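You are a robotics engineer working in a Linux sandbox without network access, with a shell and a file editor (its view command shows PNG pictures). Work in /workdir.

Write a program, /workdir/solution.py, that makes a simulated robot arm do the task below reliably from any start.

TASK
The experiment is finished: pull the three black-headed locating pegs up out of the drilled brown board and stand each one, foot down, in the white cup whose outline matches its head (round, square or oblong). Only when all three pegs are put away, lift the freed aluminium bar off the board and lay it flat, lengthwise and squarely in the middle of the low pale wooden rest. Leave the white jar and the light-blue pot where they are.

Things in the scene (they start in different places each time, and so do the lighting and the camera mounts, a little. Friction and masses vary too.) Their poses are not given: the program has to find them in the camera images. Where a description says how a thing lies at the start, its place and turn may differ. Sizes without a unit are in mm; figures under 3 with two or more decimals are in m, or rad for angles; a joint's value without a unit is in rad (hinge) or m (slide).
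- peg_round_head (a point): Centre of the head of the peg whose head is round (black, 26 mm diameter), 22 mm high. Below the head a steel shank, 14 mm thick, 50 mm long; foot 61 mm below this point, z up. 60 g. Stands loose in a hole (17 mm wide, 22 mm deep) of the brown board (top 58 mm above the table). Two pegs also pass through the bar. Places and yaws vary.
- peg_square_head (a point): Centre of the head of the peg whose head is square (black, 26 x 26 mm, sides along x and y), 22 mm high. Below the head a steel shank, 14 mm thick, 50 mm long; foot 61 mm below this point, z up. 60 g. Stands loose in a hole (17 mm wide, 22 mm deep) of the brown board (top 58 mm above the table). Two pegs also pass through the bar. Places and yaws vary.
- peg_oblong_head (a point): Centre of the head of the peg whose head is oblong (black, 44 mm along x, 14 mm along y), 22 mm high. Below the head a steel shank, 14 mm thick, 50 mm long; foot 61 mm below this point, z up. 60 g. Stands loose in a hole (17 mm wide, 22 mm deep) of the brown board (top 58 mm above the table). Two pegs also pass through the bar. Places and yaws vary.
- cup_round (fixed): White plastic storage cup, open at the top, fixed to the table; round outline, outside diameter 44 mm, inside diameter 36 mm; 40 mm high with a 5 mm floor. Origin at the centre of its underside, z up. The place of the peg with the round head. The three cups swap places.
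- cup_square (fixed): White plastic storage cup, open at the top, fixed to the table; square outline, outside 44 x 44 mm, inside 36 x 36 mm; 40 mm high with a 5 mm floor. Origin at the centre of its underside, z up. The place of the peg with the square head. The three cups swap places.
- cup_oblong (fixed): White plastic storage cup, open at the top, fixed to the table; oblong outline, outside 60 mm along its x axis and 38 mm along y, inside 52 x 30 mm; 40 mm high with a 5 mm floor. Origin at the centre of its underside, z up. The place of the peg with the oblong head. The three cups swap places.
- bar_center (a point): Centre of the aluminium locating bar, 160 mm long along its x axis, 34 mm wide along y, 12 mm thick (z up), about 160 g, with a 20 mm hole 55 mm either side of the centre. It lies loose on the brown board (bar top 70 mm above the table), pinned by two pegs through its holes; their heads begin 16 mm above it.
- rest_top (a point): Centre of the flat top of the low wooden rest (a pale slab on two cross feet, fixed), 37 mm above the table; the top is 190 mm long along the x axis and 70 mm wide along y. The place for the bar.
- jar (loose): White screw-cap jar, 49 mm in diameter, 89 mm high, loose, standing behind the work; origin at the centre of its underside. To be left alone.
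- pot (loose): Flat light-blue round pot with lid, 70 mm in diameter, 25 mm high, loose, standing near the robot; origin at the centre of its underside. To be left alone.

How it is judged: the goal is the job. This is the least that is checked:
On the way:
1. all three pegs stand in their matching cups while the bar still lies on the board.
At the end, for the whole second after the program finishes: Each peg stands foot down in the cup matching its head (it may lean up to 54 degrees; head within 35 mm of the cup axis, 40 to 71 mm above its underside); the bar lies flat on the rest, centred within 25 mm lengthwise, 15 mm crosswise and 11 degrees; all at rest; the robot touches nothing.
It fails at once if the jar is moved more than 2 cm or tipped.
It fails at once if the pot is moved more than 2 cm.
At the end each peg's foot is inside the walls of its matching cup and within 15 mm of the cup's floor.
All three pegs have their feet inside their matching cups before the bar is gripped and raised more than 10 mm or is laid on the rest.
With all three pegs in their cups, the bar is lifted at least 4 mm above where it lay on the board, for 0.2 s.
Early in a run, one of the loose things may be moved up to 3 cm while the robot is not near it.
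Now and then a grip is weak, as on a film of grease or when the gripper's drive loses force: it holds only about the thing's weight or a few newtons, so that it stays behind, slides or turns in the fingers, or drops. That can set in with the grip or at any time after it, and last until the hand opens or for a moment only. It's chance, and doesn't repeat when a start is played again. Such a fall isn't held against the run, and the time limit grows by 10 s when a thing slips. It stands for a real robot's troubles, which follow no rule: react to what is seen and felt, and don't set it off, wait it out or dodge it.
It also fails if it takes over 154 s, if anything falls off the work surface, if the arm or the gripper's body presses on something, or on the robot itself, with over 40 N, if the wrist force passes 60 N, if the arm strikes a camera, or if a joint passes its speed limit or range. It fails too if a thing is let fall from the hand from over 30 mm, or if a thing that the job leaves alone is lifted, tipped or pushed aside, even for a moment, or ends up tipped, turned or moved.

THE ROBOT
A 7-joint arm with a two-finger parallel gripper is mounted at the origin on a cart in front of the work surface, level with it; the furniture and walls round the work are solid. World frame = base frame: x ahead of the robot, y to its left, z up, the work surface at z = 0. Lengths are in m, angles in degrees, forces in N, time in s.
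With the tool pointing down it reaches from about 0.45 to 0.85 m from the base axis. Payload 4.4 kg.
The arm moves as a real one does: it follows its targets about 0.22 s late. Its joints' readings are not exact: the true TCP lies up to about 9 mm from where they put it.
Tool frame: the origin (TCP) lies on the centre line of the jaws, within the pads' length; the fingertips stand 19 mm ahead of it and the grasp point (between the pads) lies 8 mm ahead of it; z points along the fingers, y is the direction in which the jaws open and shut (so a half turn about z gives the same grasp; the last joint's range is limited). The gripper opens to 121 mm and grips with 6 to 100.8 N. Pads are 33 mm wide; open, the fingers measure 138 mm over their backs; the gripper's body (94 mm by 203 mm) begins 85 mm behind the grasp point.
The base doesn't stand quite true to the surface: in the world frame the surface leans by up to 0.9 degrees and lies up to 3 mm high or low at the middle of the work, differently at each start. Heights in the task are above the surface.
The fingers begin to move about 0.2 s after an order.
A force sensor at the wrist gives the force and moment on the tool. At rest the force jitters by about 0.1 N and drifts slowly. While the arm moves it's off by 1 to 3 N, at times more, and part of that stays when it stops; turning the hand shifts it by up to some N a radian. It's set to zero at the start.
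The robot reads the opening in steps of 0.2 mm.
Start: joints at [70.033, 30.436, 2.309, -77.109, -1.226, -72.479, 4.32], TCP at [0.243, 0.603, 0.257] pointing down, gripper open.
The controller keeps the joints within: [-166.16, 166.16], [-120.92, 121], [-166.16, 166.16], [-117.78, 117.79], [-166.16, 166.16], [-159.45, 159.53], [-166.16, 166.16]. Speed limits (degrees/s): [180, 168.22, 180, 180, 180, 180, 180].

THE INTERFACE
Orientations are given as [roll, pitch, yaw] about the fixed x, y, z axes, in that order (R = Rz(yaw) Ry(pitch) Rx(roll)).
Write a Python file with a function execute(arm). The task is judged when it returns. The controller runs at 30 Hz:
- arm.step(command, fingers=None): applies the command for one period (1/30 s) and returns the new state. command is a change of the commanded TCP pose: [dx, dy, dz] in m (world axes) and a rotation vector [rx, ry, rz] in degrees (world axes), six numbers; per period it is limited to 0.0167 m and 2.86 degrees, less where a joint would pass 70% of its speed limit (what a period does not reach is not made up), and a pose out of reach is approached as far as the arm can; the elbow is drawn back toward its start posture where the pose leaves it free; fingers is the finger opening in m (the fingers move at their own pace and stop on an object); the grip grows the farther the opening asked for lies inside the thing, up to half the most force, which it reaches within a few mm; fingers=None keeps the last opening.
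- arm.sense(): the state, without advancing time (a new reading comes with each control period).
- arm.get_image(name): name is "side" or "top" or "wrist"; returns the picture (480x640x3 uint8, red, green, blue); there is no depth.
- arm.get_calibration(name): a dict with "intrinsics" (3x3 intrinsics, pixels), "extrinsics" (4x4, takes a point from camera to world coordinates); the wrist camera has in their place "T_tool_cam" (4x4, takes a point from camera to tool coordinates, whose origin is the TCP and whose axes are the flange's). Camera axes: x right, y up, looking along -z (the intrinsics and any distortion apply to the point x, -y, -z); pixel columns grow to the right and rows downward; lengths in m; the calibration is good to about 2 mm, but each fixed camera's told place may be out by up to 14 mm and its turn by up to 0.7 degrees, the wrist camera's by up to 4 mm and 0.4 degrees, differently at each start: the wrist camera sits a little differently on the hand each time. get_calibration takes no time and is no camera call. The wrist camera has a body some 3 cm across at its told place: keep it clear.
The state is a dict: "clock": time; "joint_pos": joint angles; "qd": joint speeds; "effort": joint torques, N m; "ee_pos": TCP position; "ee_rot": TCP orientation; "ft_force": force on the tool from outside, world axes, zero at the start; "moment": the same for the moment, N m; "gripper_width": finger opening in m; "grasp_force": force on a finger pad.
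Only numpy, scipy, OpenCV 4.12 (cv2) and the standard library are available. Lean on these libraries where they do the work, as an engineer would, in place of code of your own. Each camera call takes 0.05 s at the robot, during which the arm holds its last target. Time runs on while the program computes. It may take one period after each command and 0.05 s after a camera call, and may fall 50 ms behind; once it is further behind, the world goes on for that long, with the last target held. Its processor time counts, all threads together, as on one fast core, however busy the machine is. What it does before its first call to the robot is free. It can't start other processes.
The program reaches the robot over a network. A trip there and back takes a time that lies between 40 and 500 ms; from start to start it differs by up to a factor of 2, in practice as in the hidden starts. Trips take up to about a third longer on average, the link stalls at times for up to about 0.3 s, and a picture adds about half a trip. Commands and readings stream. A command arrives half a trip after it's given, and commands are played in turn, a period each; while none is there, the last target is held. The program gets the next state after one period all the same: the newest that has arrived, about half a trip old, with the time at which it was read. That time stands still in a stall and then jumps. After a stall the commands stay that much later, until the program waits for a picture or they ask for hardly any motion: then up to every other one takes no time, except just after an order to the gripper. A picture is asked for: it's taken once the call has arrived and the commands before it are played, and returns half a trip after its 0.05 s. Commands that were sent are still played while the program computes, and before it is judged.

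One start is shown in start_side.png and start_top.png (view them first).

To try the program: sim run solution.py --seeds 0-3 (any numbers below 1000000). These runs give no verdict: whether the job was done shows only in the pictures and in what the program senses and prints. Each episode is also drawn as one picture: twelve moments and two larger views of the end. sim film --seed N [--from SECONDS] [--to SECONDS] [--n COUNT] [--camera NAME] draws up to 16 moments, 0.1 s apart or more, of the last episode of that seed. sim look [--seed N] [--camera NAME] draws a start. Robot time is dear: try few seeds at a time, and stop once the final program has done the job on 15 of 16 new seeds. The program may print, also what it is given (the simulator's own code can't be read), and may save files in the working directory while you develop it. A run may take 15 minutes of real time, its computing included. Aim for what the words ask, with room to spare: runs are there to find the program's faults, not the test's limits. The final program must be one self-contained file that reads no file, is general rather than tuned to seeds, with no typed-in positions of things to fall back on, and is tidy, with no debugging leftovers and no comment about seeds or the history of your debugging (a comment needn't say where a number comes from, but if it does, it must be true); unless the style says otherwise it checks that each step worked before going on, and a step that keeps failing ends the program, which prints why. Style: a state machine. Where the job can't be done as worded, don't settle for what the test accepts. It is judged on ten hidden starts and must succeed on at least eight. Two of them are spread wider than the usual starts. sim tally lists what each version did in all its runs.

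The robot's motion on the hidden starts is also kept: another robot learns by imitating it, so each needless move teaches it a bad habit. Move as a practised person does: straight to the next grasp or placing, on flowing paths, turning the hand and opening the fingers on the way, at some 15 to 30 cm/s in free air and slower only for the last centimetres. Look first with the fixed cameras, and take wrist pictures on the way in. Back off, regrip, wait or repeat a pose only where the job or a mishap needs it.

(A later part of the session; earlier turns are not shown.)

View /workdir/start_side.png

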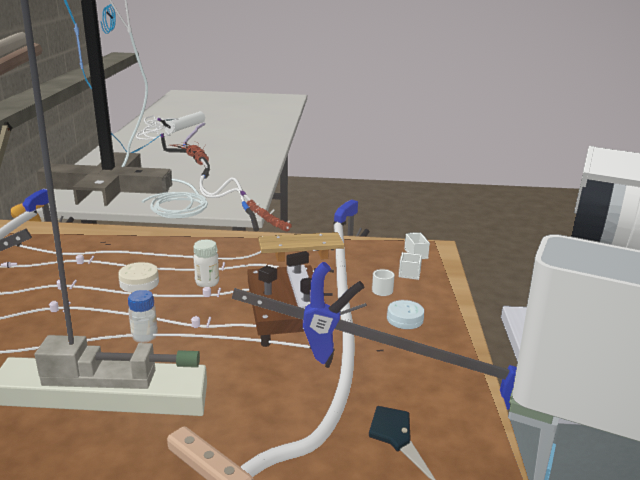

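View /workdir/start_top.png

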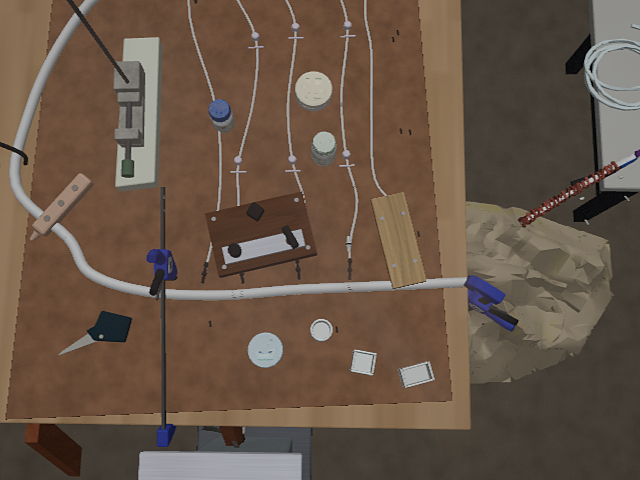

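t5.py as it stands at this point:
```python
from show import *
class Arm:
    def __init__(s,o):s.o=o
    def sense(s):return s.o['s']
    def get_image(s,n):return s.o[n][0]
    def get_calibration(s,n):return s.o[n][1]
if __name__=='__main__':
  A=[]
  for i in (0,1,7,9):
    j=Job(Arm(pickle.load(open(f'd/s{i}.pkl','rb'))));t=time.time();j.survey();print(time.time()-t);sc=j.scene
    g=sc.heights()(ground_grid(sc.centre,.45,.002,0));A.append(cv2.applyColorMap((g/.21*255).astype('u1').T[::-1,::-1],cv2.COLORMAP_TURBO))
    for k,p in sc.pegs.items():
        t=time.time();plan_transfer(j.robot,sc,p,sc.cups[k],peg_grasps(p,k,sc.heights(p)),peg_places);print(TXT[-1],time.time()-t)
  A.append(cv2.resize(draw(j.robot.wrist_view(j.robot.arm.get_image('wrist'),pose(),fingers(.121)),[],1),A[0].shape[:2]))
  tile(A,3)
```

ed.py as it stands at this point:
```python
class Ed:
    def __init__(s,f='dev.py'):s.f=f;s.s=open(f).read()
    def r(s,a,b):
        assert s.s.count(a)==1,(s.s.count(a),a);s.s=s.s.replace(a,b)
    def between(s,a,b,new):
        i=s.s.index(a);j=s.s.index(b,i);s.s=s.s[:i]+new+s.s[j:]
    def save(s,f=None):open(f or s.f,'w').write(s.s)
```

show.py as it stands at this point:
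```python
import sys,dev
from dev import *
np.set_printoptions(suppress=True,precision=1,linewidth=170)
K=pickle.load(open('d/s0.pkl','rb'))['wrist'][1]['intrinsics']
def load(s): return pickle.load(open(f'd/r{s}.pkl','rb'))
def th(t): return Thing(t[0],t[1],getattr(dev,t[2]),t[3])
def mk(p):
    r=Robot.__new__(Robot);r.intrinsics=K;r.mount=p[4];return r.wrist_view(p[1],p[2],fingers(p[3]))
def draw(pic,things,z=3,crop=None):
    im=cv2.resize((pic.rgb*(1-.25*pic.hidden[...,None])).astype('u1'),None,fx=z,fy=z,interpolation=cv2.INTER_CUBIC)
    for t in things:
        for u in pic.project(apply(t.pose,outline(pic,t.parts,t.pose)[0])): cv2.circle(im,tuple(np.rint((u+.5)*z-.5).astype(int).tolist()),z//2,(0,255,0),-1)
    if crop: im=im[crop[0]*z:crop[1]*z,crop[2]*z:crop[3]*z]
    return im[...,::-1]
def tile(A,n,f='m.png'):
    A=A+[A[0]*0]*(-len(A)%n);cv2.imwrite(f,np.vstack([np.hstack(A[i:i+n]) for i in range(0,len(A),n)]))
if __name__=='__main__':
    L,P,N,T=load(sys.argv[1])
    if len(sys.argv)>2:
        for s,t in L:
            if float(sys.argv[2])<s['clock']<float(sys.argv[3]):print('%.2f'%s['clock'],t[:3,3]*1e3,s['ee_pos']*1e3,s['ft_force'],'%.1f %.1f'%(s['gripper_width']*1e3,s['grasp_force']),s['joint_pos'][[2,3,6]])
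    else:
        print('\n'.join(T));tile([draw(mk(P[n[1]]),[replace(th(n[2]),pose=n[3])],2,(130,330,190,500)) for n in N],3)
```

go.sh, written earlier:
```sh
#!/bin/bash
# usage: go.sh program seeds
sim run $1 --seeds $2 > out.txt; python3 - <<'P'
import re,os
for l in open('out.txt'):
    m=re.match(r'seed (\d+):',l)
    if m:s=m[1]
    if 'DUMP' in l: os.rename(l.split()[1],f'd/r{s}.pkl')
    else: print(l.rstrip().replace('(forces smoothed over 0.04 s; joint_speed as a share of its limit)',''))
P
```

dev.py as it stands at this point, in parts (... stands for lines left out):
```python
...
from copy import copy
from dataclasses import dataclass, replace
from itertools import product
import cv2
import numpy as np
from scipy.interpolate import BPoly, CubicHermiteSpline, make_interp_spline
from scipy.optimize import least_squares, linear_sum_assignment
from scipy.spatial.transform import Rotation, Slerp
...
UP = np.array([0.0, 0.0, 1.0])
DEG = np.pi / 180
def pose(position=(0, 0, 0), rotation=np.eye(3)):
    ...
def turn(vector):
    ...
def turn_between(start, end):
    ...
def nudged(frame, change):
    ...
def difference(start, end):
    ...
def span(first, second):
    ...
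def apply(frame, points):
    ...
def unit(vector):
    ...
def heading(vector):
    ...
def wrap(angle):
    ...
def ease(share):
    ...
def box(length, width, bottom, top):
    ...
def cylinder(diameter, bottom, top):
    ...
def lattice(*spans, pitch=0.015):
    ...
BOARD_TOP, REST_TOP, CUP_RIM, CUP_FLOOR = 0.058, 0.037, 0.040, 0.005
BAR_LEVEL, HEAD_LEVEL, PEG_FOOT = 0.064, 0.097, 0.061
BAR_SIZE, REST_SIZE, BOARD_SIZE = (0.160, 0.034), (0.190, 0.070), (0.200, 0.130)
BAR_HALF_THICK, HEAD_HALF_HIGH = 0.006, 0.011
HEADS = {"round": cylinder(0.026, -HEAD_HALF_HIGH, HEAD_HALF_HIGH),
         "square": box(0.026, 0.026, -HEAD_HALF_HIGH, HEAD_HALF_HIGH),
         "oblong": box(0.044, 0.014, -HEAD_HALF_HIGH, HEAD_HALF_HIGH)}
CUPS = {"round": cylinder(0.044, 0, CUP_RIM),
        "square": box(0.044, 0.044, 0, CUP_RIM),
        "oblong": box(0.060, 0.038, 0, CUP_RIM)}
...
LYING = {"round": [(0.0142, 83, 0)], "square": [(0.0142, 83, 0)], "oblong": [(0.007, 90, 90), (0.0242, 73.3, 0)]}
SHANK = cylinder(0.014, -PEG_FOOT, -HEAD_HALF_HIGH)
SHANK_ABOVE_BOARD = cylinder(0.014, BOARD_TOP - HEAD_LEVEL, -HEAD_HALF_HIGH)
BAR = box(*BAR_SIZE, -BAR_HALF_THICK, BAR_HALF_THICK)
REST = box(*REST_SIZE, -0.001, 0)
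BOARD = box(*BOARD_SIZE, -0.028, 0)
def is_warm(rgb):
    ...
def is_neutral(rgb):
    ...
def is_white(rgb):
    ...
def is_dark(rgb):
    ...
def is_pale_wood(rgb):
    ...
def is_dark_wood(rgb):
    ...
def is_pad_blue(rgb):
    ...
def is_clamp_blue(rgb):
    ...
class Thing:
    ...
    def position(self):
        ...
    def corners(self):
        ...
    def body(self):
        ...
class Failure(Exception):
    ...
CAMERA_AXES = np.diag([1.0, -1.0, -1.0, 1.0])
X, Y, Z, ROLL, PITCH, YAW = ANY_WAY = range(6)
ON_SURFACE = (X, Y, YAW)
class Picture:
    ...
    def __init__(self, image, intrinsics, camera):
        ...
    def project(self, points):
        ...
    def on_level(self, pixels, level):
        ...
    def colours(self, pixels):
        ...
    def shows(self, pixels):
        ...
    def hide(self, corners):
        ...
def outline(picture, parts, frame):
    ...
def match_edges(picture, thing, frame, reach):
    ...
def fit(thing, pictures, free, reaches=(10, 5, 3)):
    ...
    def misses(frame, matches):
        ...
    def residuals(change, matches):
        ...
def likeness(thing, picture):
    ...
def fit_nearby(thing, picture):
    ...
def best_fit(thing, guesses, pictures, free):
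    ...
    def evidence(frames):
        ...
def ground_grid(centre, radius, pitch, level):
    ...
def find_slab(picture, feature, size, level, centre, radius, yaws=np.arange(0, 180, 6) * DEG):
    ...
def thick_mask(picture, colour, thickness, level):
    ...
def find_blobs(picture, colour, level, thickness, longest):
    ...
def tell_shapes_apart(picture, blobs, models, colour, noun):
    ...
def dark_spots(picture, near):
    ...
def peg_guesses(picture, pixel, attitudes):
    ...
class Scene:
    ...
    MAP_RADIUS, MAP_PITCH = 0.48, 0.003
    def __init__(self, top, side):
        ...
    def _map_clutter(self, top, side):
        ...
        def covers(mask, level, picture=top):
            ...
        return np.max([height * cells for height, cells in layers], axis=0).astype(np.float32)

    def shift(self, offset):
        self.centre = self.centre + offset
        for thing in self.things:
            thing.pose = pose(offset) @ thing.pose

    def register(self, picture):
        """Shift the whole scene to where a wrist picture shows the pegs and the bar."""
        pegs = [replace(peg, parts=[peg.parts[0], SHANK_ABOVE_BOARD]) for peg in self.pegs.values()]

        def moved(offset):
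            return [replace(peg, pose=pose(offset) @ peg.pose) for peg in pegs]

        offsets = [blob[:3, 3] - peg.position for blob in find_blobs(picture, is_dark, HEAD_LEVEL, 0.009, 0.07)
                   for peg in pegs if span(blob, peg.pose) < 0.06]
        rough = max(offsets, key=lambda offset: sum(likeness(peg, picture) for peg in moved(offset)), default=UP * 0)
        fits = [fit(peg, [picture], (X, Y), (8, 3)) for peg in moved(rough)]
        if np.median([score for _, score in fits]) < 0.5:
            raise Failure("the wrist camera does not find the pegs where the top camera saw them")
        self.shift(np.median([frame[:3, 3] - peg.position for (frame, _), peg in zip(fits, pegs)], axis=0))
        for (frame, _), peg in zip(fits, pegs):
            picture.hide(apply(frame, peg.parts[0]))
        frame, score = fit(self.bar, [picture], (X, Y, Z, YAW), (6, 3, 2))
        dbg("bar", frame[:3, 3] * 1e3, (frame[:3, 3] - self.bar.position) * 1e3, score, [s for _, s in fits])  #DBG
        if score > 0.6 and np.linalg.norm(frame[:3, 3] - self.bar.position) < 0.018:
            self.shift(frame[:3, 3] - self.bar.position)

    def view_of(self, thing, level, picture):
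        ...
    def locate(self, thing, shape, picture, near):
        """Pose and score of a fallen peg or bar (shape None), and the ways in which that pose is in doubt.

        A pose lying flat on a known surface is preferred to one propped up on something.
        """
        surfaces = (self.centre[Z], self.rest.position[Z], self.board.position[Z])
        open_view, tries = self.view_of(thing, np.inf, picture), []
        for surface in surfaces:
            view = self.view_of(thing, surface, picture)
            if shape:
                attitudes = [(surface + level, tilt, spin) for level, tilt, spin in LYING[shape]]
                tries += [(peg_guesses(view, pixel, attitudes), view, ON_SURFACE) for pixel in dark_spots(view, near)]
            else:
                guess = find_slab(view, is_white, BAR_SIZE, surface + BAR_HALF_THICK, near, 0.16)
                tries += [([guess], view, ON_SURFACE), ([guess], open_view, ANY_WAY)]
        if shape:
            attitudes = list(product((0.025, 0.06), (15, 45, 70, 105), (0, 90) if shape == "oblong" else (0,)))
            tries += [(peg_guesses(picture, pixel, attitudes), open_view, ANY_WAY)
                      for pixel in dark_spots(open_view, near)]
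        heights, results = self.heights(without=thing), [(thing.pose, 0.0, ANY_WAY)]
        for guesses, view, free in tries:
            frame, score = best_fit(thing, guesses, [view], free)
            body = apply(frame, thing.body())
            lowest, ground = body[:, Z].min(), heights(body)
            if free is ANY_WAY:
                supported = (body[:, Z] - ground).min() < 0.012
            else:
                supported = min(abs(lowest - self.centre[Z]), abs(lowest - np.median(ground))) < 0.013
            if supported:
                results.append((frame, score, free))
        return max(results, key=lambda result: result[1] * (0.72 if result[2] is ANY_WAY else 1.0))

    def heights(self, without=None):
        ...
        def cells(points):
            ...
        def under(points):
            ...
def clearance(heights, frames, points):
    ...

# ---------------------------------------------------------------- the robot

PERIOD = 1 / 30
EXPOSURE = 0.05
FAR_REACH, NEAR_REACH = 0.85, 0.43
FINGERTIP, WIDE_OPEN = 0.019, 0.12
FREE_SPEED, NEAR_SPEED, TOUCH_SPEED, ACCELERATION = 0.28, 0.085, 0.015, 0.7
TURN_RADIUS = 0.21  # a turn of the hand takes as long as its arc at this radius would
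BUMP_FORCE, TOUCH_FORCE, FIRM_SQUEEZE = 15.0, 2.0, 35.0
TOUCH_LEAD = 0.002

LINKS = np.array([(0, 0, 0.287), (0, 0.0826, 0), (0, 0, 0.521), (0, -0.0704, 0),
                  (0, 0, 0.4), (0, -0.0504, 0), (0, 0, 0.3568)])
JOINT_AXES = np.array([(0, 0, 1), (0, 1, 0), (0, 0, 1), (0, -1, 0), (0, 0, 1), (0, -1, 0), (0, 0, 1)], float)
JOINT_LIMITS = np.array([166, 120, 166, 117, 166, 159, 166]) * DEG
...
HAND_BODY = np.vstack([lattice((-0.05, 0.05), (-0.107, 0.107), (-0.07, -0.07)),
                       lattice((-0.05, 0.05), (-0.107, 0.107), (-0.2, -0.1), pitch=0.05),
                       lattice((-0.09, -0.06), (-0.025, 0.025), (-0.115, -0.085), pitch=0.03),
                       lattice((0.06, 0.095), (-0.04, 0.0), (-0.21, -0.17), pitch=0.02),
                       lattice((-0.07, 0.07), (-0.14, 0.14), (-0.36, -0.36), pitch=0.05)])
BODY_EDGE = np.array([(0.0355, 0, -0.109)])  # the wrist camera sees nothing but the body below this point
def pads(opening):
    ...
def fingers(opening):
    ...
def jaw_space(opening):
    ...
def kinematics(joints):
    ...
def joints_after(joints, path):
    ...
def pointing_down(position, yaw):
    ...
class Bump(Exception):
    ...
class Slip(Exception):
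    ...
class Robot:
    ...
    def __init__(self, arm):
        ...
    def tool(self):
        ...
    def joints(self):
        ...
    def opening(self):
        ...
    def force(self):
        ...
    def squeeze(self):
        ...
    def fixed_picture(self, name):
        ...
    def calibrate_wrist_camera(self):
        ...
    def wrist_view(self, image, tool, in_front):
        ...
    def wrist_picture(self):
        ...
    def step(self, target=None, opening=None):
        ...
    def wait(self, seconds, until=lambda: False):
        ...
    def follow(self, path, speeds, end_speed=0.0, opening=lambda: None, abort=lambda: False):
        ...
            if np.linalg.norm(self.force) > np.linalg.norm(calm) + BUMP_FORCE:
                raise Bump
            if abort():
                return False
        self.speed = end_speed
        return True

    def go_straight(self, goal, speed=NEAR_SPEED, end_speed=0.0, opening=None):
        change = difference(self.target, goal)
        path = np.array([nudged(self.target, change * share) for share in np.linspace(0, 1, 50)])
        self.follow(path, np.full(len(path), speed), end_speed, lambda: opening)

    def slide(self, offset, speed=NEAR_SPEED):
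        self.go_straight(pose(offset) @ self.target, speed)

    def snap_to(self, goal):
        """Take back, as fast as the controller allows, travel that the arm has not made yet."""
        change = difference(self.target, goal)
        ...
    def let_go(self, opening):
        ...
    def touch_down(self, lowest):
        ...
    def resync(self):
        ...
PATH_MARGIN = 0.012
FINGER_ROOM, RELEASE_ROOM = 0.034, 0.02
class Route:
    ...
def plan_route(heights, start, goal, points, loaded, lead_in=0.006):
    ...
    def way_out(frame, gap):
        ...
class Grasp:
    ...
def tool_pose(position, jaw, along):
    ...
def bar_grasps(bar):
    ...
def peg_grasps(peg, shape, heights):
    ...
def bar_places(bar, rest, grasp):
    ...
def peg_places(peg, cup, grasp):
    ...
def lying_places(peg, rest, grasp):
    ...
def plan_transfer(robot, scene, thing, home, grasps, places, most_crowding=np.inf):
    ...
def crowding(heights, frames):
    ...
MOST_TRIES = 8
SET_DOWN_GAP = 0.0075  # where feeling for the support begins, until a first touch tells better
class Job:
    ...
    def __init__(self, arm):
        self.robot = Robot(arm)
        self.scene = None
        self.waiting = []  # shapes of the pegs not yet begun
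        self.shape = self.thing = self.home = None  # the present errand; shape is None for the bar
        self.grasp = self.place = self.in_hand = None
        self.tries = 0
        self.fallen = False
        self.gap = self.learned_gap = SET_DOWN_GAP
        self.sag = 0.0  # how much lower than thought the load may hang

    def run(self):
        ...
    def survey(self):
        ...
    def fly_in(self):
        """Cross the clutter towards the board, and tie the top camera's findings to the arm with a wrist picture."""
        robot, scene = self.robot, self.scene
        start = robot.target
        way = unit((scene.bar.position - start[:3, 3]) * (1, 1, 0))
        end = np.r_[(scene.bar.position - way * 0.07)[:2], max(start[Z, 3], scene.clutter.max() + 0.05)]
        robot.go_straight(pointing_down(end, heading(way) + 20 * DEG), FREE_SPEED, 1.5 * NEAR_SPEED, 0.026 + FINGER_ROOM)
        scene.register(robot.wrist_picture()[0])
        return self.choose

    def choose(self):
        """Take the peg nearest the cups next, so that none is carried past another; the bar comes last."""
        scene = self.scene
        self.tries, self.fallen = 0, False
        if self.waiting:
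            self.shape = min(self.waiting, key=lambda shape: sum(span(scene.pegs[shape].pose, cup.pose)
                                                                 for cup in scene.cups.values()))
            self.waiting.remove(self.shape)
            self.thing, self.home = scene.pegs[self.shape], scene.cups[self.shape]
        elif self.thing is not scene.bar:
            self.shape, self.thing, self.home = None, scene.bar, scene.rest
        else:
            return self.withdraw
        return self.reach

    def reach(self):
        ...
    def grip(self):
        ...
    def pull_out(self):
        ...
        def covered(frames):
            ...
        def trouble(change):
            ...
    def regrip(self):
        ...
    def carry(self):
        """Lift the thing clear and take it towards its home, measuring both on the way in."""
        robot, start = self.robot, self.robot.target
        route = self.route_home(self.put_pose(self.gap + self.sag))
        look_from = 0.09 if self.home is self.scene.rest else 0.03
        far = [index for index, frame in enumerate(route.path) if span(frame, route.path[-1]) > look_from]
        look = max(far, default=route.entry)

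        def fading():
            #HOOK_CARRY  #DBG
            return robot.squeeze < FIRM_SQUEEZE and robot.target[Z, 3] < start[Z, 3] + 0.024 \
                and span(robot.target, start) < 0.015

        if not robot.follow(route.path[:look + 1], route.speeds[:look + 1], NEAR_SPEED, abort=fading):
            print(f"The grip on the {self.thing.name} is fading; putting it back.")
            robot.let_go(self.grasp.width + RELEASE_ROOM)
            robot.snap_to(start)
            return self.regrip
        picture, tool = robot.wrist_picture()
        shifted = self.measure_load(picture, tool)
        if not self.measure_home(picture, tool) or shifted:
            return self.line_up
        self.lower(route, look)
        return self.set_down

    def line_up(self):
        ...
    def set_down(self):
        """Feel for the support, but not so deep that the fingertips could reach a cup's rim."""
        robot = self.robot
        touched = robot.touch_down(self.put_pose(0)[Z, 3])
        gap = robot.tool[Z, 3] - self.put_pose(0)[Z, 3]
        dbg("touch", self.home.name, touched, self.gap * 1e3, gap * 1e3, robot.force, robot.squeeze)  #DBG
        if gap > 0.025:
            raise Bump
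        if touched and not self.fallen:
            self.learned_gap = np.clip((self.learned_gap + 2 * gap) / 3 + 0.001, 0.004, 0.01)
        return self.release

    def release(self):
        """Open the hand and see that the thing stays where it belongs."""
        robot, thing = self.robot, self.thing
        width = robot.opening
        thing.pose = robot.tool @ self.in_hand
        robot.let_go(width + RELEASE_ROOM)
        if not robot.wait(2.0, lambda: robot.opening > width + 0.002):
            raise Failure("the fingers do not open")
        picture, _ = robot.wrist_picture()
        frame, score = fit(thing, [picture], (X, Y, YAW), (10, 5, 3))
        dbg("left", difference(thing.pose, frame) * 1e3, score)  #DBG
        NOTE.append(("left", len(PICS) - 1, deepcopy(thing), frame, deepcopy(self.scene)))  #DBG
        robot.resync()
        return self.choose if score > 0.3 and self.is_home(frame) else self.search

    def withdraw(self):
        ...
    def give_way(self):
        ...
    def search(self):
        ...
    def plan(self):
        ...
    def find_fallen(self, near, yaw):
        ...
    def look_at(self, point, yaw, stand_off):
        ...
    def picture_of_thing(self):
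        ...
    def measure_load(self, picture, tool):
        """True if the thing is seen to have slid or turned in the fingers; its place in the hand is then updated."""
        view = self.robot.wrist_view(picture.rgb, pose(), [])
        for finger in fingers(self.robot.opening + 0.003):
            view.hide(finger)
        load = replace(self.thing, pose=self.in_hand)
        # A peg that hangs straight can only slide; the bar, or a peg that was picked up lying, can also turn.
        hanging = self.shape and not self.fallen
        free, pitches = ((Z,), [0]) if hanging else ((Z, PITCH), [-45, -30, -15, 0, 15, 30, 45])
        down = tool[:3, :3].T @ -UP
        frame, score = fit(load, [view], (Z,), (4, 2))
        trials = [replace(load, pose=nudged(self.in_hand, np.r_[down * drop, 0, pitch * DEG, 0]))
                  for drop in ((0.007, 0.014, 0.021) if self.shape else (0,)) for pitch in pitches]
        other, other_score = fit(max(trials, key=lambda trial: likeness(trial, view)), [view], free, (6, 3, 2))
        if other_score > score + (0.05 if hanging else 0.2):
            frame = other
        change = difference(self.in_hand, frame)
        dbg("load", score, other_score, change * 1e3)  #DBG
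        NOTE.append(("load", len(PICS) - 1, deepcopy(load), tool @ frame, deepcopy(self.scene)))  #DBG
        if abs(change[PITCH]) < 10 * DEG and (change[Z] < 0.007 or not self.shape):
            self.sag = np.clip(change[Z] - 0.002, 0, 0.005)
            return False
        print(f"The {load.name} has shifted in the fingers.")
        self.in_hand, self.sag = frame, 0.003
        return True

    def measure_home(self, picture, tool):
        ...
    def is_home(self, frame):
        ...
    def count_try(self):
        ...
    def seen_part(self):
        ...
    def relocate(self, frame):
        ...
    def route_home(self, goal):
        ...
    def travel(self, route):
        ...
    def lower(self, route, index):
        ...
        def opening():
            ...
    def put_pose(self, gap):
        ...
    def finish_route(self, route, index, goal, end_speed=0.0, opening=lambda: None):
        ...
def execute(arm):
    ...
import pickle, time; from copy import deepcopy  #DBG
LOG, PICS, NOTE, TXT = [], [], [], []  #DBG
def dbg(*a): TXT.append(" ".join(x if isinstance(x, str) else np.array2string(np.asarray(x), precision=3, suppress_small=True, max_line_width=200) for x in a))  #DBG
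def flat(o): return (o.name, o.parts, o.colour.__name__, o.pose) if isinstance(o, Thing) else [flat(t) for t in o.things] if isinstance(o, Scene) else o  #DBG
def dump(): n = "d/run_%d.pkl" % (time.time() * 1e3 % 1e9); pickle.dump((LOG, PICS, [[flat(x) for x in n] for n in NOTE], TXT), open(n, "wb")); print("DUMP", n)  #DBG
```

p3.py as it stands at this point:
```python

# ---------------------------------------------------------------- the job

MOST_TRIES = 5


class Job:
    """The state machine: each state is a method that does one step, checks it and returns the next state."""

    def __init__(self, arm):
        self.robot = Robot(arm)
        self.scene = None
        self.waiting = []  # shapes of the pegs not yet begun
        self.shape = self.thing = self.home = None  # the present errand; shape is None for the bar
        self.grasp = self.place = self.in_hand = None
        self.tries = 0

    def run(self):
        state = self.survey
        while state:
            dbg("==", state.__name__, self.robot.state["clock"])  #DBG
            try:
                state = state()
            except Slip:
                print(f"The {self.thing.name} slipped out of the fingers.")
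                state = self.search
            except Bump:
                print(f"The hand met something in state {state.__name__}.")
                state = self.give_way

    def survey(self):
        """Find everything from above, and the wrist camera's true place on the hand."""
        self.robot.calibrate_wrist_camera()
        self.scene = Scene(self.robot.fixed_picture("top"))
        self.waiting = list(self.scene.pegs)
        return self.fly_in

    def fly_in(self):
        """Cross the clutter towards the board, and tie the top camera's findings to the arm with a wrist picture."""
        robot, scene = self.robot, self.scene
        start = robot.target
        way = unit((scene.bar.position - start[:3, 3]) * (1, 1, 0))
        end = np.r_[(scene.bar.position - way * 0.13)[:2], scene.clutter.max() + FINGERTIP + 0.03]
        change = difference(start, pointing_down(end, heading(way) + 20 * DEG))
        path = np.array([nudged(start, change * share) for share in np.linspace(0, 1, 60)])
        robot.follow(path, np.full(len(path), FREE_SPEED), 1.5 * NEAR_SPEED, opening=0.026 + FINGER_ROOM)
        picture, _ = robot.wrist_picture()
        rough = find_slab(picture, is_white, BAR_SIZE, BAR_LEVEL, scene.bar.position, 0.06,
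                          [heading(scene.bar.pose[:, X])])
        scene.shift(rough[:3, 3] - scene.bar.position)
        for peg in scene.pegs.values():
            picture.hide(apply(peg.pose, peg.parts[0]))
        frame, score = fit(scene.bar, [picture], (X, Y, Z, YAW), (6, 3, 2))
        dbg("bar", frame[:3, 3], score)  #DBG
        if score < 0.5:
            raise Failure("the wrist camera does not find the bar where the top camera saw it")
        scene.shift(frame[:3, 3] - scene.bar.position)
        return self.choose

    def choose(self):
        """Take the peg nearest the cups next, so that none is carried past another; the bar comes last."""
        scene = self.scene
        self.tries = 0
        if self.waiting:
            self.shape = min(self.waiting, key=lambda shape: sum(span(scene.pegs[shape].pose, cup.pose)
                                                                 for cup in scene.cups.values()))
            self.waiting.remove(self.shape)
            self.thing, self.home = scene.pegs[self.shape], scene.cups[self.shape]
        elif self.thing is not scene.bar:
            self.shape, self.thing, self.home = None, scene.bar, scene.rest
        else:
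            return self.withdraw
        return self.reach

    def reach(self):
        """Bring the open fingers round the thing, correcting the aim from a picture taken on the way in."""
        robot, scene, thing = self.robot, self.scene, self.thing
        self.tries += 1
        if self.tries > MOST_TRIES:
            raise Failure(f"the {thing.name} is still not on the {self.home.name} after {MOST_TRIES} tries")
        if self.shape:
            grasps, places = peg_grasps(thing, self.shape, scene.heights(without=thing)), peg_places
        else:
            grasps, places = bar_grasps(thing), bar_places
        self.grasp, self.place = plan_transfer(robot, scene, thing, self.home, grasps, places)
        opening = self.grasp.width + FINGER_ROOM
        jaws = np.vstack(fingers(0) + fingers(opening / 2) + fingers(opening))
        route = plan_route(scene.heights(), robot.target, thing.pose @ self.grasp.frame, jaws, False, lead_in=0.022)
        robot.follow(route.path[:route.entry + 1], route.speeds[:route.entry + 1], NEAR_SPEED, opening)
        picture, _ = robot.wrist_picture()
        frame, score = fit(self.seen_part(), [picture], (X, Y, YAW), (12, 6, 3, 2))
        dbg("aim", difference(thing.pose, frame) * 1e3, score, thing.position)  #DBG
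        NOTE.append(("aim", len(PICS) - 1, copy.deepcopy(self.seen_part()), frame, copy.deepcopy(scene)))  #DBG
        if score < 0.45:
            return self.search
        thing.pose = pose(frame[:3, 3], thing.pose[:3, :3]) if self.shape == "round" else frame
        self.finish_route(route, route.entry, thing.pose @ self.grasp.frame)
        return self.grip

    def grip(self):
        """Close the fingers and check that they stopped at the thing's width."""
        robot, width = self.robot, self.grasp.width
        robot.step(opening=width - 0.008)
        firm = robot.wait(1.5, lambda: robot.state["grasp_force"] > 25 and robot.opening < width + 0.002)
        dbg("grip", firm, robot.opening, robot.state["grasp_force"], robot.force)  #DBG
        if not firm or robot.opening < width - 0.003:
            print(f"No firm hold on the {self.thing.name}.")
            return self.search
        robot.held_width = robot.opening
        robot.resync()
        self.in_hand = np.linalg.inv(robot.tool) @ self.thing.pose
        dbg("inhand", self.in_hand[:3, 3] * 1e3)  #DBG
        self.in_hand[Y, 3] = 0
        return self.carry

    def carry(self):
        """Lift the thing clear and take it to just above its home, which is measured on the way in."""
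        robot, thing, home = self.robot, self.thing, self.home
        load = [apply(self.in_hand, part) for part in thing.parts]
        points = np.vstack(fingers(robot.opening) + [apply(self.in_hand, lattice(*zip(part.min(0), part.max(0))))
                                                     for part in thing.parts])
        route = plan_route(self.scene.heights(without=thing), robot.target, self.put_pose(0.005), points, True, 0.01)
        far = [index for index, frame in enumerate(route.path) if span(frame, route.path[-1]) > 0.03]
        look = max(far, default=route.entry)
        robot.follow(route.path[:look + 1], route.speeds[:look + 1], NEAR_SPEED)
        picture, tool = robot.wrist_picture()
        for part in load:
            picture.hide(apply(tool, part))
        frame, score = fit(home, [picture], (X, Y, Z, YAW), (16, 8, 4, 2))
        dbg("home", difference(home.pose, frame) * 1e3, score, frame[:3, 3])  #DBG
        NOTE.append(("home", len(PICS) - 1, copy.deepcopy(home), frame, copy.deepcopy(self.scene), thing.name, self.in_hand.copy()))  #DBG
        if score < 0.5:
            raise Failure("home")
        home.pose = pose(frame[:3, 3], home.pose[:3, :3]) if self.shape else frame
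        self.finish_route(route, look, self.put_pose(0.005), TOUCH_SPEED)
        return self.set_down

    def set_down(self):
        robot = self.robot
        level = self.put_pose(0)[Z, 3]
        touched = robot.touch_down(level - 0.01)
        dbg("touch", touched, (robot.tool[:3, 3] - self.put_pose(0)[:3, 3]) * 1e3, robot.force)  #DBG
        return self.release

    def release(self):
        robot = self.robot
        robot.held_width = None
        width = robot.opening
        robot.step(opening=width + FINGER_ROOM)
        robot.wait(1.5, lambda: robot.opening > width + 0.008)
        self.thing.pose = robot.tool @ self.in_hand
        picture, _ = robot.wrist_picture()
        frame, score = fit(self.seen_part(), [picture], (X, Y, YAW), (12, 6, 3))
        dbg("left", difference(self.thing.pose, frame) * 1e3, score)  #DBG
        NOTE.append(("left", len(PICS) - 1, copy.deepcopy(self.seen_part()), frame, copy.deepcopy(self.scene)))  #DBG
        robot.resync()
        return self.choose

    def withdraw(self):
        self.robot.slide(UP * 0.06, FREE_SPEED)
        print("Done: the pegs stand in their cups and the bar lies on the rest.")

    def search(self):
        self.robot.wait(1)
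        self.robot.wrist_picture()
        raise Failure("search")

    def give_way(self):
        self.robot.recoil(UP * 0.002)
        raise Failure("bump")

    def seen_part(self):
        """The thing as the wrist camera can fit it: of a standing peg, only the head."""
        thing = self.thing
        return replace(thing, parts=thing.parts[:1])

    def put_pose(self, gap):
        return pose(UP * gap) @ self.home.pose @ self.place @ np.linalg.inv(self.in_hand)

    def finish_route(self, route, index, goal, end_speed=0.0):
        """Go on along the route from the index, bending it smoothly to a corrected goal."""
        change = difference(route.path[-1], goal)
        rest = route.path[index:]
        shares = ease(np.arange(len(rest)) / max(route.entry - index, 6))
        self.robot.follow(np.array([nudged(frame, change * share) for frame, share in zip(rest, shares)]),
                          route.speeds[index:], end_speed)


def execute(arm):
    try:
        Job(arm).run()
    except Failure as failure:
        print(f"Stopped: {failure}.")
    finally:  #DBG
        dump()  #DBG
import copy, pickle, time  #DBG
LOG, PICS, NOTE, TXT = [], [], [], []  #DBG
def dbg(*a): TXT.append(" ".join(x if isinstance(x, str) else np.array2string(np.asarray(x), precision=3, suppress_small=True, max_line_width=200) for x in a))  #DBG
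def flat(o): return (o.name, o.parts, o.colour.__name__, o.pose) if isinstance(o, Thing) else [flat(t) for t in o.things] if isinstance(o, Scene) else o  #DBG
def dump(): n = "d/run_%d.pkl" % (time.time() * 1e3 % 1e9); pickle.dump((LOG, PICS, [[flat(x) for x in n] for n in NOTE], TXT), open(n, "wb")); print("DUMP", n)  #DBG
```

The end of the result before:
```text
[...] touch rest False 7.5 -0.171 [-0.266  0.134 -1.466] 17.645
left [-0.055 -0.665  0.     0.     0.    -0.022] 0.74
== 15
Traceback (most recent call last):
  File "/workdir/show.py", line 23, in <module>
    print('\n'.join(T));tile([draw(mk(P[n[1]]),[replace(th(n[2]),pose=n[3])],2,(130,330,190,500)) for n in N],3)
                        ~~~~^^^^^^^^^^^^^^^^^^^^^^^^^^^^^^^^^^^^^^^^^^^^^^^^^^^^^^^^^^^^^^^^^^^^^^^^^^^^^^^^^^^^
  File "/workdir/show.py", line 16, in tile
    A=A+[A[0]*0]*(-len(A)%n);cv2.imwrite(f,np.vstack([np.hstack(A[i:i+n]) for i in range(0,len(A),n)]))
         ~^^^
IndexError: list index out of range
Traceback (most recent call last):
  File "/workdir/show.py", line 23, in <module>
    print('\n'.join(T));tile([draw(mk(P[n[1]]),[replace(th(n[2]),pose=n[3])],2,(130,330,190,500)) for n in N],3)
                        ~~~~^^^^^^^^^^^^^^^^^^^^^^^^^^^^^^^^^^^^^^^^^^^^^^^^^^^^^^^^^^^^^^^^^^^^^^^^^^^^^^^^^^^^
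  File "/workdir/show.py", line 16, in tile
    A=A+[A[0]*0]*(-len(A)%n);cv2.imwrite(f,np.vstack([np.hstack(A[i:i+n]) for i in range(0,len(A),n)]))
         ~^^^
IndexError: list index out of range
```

```bash
cd /workdir; cat > t13.py <<'E'
from t5 import *
j=Job(Arm(pickle.load(open(f'd/s11.pkl','rb'))));j.survey();sc=j.scene
print(load(11)[3],load(15)[3]);pic=mk(load(11)[1][0]);print([b[:3,3]*1e3 for b in find_blobs(pic,is_dark,HEAD_LEVEL,.009,.07)],[p.position*1e3 for p in sc.pegs.values()])
A=[draw(pic,sc.pegs.values(),1),draw(mk(load(15)[1][0]),[],1),np.dstack([is_dark(pic.rgb),is_dark(mk(load(15)[1][0]).rgb),is_white(pic.rgb)]).astype('u1')*255]
for s,f in((12,('load','left')),(13,('left',)),(14,('look2',))):
  L,P,N,T=load(s);A+=[draw(mk(P[n[1]]),[replace(th(n[2]),pose=n[3])],1) for n in N if n[0] in f][:3 if s==12 else 1]
A.append(draw(mk(P[-1]),[],1))
tile(A,3)
E
python3 t13.py
```

View /workdir/m.png

```text
['== survey 0.', 'pads [-3.2    2.009  1.322] 0.914', '== fly_in 0.', 'pic 3.317 3.483'] ['== survey 0.', 'pads [-0.905 -3.353 -2.55 ] 0.844', '== fly_in 0.', 'pic 3.408 3.567']
[array([682. , 177.1,  97. ]), array([543.7, -35.8,  97. ]), array([731. , 171.9,  97. ]), array([ 512.3, -139.1,   97. ]), array([ 586.2, -102.8,   97. ]), array([808. , 166.9,  97. ]), array([752.4,  11.4,  97. ])] [array([536. , -34.8,  97. ]), array([ 505.9, -140. ,   97. ]), array([ 583.8, -104.5,   97. ])]
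```

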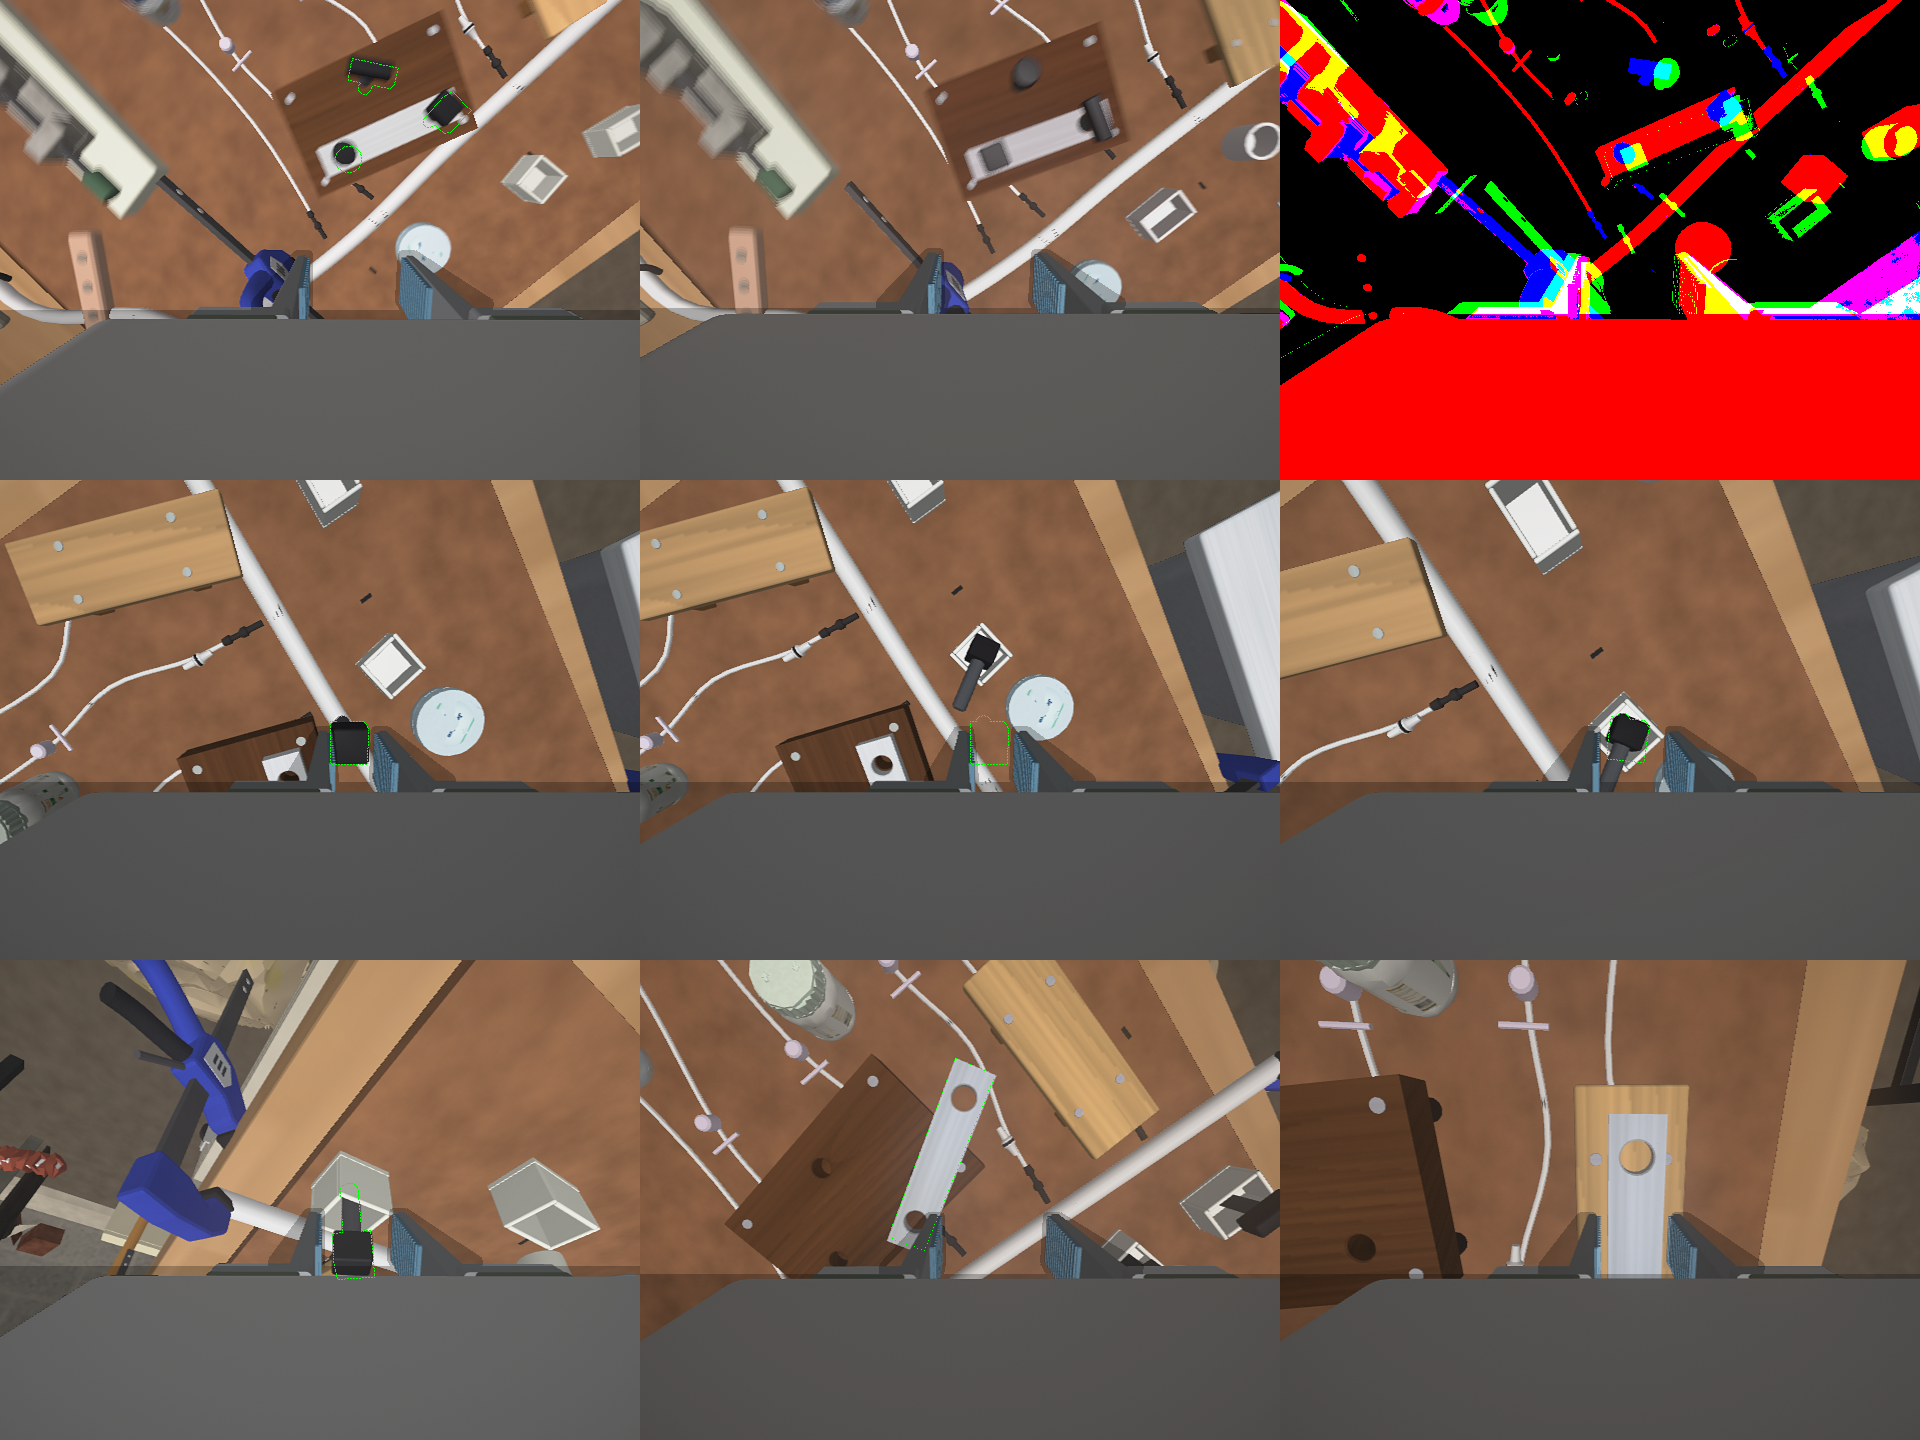

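```bash
cd /workdir; python3 - <<'E'
from ed import *
e=Ed()
e.r('''a wrist picture shows the pegs and the bar."""''','''a wrist picture shows the pegs and the bar; False if it is unclear."""''')
e.r('''< 0.5:
            raise Failure("the wrist camera does not find the pegs where the top camera saw them")
''','''< least_score:
            return False
''')
e.r("def register(self, picture):","def register(self, picture, least_score):")
e.r("            self.shift(frame[:3, 3] - self.bar.position)\n","            self.shift(frame[:3, 3] - self.bar.position)\n        return True\n")
e.between("        robot.go_straight(pointing_down(end","    def choose",'''        change = difference(start, pointing_down(end, heading(way) + 20 * DEG))
        path = np.array([nudged(start, np.r_[change[:3] * share, change[3:] * ease(share)])
                         for share in np.linspace(0, 1, 80)])
        robot.follow(path, np.full(len(path), FREE_SPEED), LOOK_SPEED, lambda: 0.026 + FINGER_ROOM)
        for least_score in (0.65, 0.5, 0.4):  # a blurred picture is followed by sharper ones as the arm slows
            if scene.register(robot.wrist_picture()[0], least_score):
                return self.choose
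        raise Failure("the wrist camera does not find the pegs where the top camera saw them")

''')
e.r("FREE_SPEED, NEAR_SPEED, TOUCH_SPEED, ACCELERATION = 0.28, 0.085, 0.015, 0.7","FREE_SPEED, NEAR_SPEED, LOOK_SPEED, TOUCH_SPEED = 0.28, 0.085, 0.06, 0.015\nACCELERATION = 0.7")
e.r("NEAR_SPEED, abort=fading","LOOK_SPEED, abort=fading")
e.r("speed=NEAR_SPEED, end_speed=0.0, opening=None):","speed=NEAR_SPEED):")
e.r("speed), end_speed, lambda: opening)","speed))")
e.r('''        if abs(change[PITCH]) < 10''','''        if self.robot.squeeze < 1 and (max(score, other_score) < 0.15 or change[Z] > 0.03):
            raise Slip
        if abs(change[PITCH]) < 10''')
e.r("        touched = robot.touch_down(self.put","        self.touched = robot.touch_down(self.put")
e.r("self.home.name, touched,","self.home.name, self.touched,")
e.r("if touched and not","if self.touched and not")
e.r("        self.fallen = False\n        self.gap","        self.fallen = self.touched = False\n        self.gap")
e.r("        return self.choose if score > 0.3 and self.is_home(frame) else self.search","        in_place = score > (0.35 if self.touched else 0.6) and self.is_home(frame)\n        return self.choose if in_place else self.search")
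e.r("(15, 45, 70, 105)","(15, 45, 70, 105, 135)")
e.save()
E
./go.sh dev.py 11,15,16,17
cat > t14.py <<'E'
from show import *
for sd in sys.argv[1:]:
    L,P,N,T=load(sd);o=''
    for n in N:
        if n[0]=='close':
            t=replace(th(n[2]),pose=n[3]);f,s=fit(t,[mk(P[n[1]])],(X,Y,Z,YAW),(6,3,2));o+=' %s %.1f'%(t.name[:2],(f[2,3]-n[4][2][3][2,3]-(t.name!='bar')*.033)*1e3)
    print(sd,[t for t in T if t.startswith(('bar ','barz'))],'\n   close dz',o,'\n   touch',[t.split('[')[0].split()[-3:] for t in T if t.startswith('touch')],'\n   scores',*[(k,[float(t.split(']')[1].split()[0]) for t in T if t.startswith(k)]) for k in('aim','home','left')],len(P))
E
python3 t14.py 7 12 13 14 11 15 16 17
```

```text
seed 11: ran (41.04 s, 0.47 s of it while the program computed)
  peaks : {'wrist_N': 12.86, 'joint_speed': 0.31}
  printed:
    The grip on the oblong peg is fading; putting it back.
    The grip on the round peg is fading; putting it back.
    Done: the pegs stand in their cups and the bar lies on the rest.
seed 15: ran (45.63 s, 2.77 s of it while the program computed)
  peaks : {'wrist_N': 14.05, 'joint_speed': 0.45}
  printed:
    Done: the pegs stand in their cups and the bar lies on the rest.
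seed 16: ran (36.06 s, 0.42 s of it while the program computed)
  peaks : {'wrist_N': 12.63, 'joint_speed': 0.35}
  printed:
    Done: the pegs stand in their cups and the bar lies on the rest.
seed 17: ran (45.28 s, 2.65 s of it while the program computed)
  peaks : {'wrist_N': 14.76, 'joint_speed': 0.32}
  printed:
    The grip on the oblong peg is fading; putting it back.
    The oblong peg slipped out of the fingers.
    Done: the pegs stand in their cups and the bar lies on the rest.
seed 11 drawn, picture: /workdir/pics/film_37_11.png
seed 15 drawn, picture: /workdir/pics/film_37_15.png
seed 16 drawn, picture: /workdir/pics/film_37_16.png
seed 17 drawn, picture: /workdir/pics/film_37_17.png
4 run
Traceback (most recent call last):
  File "/workdir/t14.py", line 6, in <module>
    t=replace(th(n[2]),pose=n[3]);f,s=fit(t,[mk(P[n[1]])],(X,Y,Z,YAW),(6,3,2));o+=' %s %.1f'%(t.name[:2],(f[2,3]-n[4][2][3][2,3]-(t.name!='bar')*.033)*1e3)
              ~~^^^^^^
  File "/workdir/show.py", line 6, in th
    def th(t): return Thing(t[0],t[1],getattr(dev,t[2]),t[3])
                                      ~~~~~~~^^^^^^^^^^
AttributeError: module 'dev' has no attribute 'peg_shade'
```

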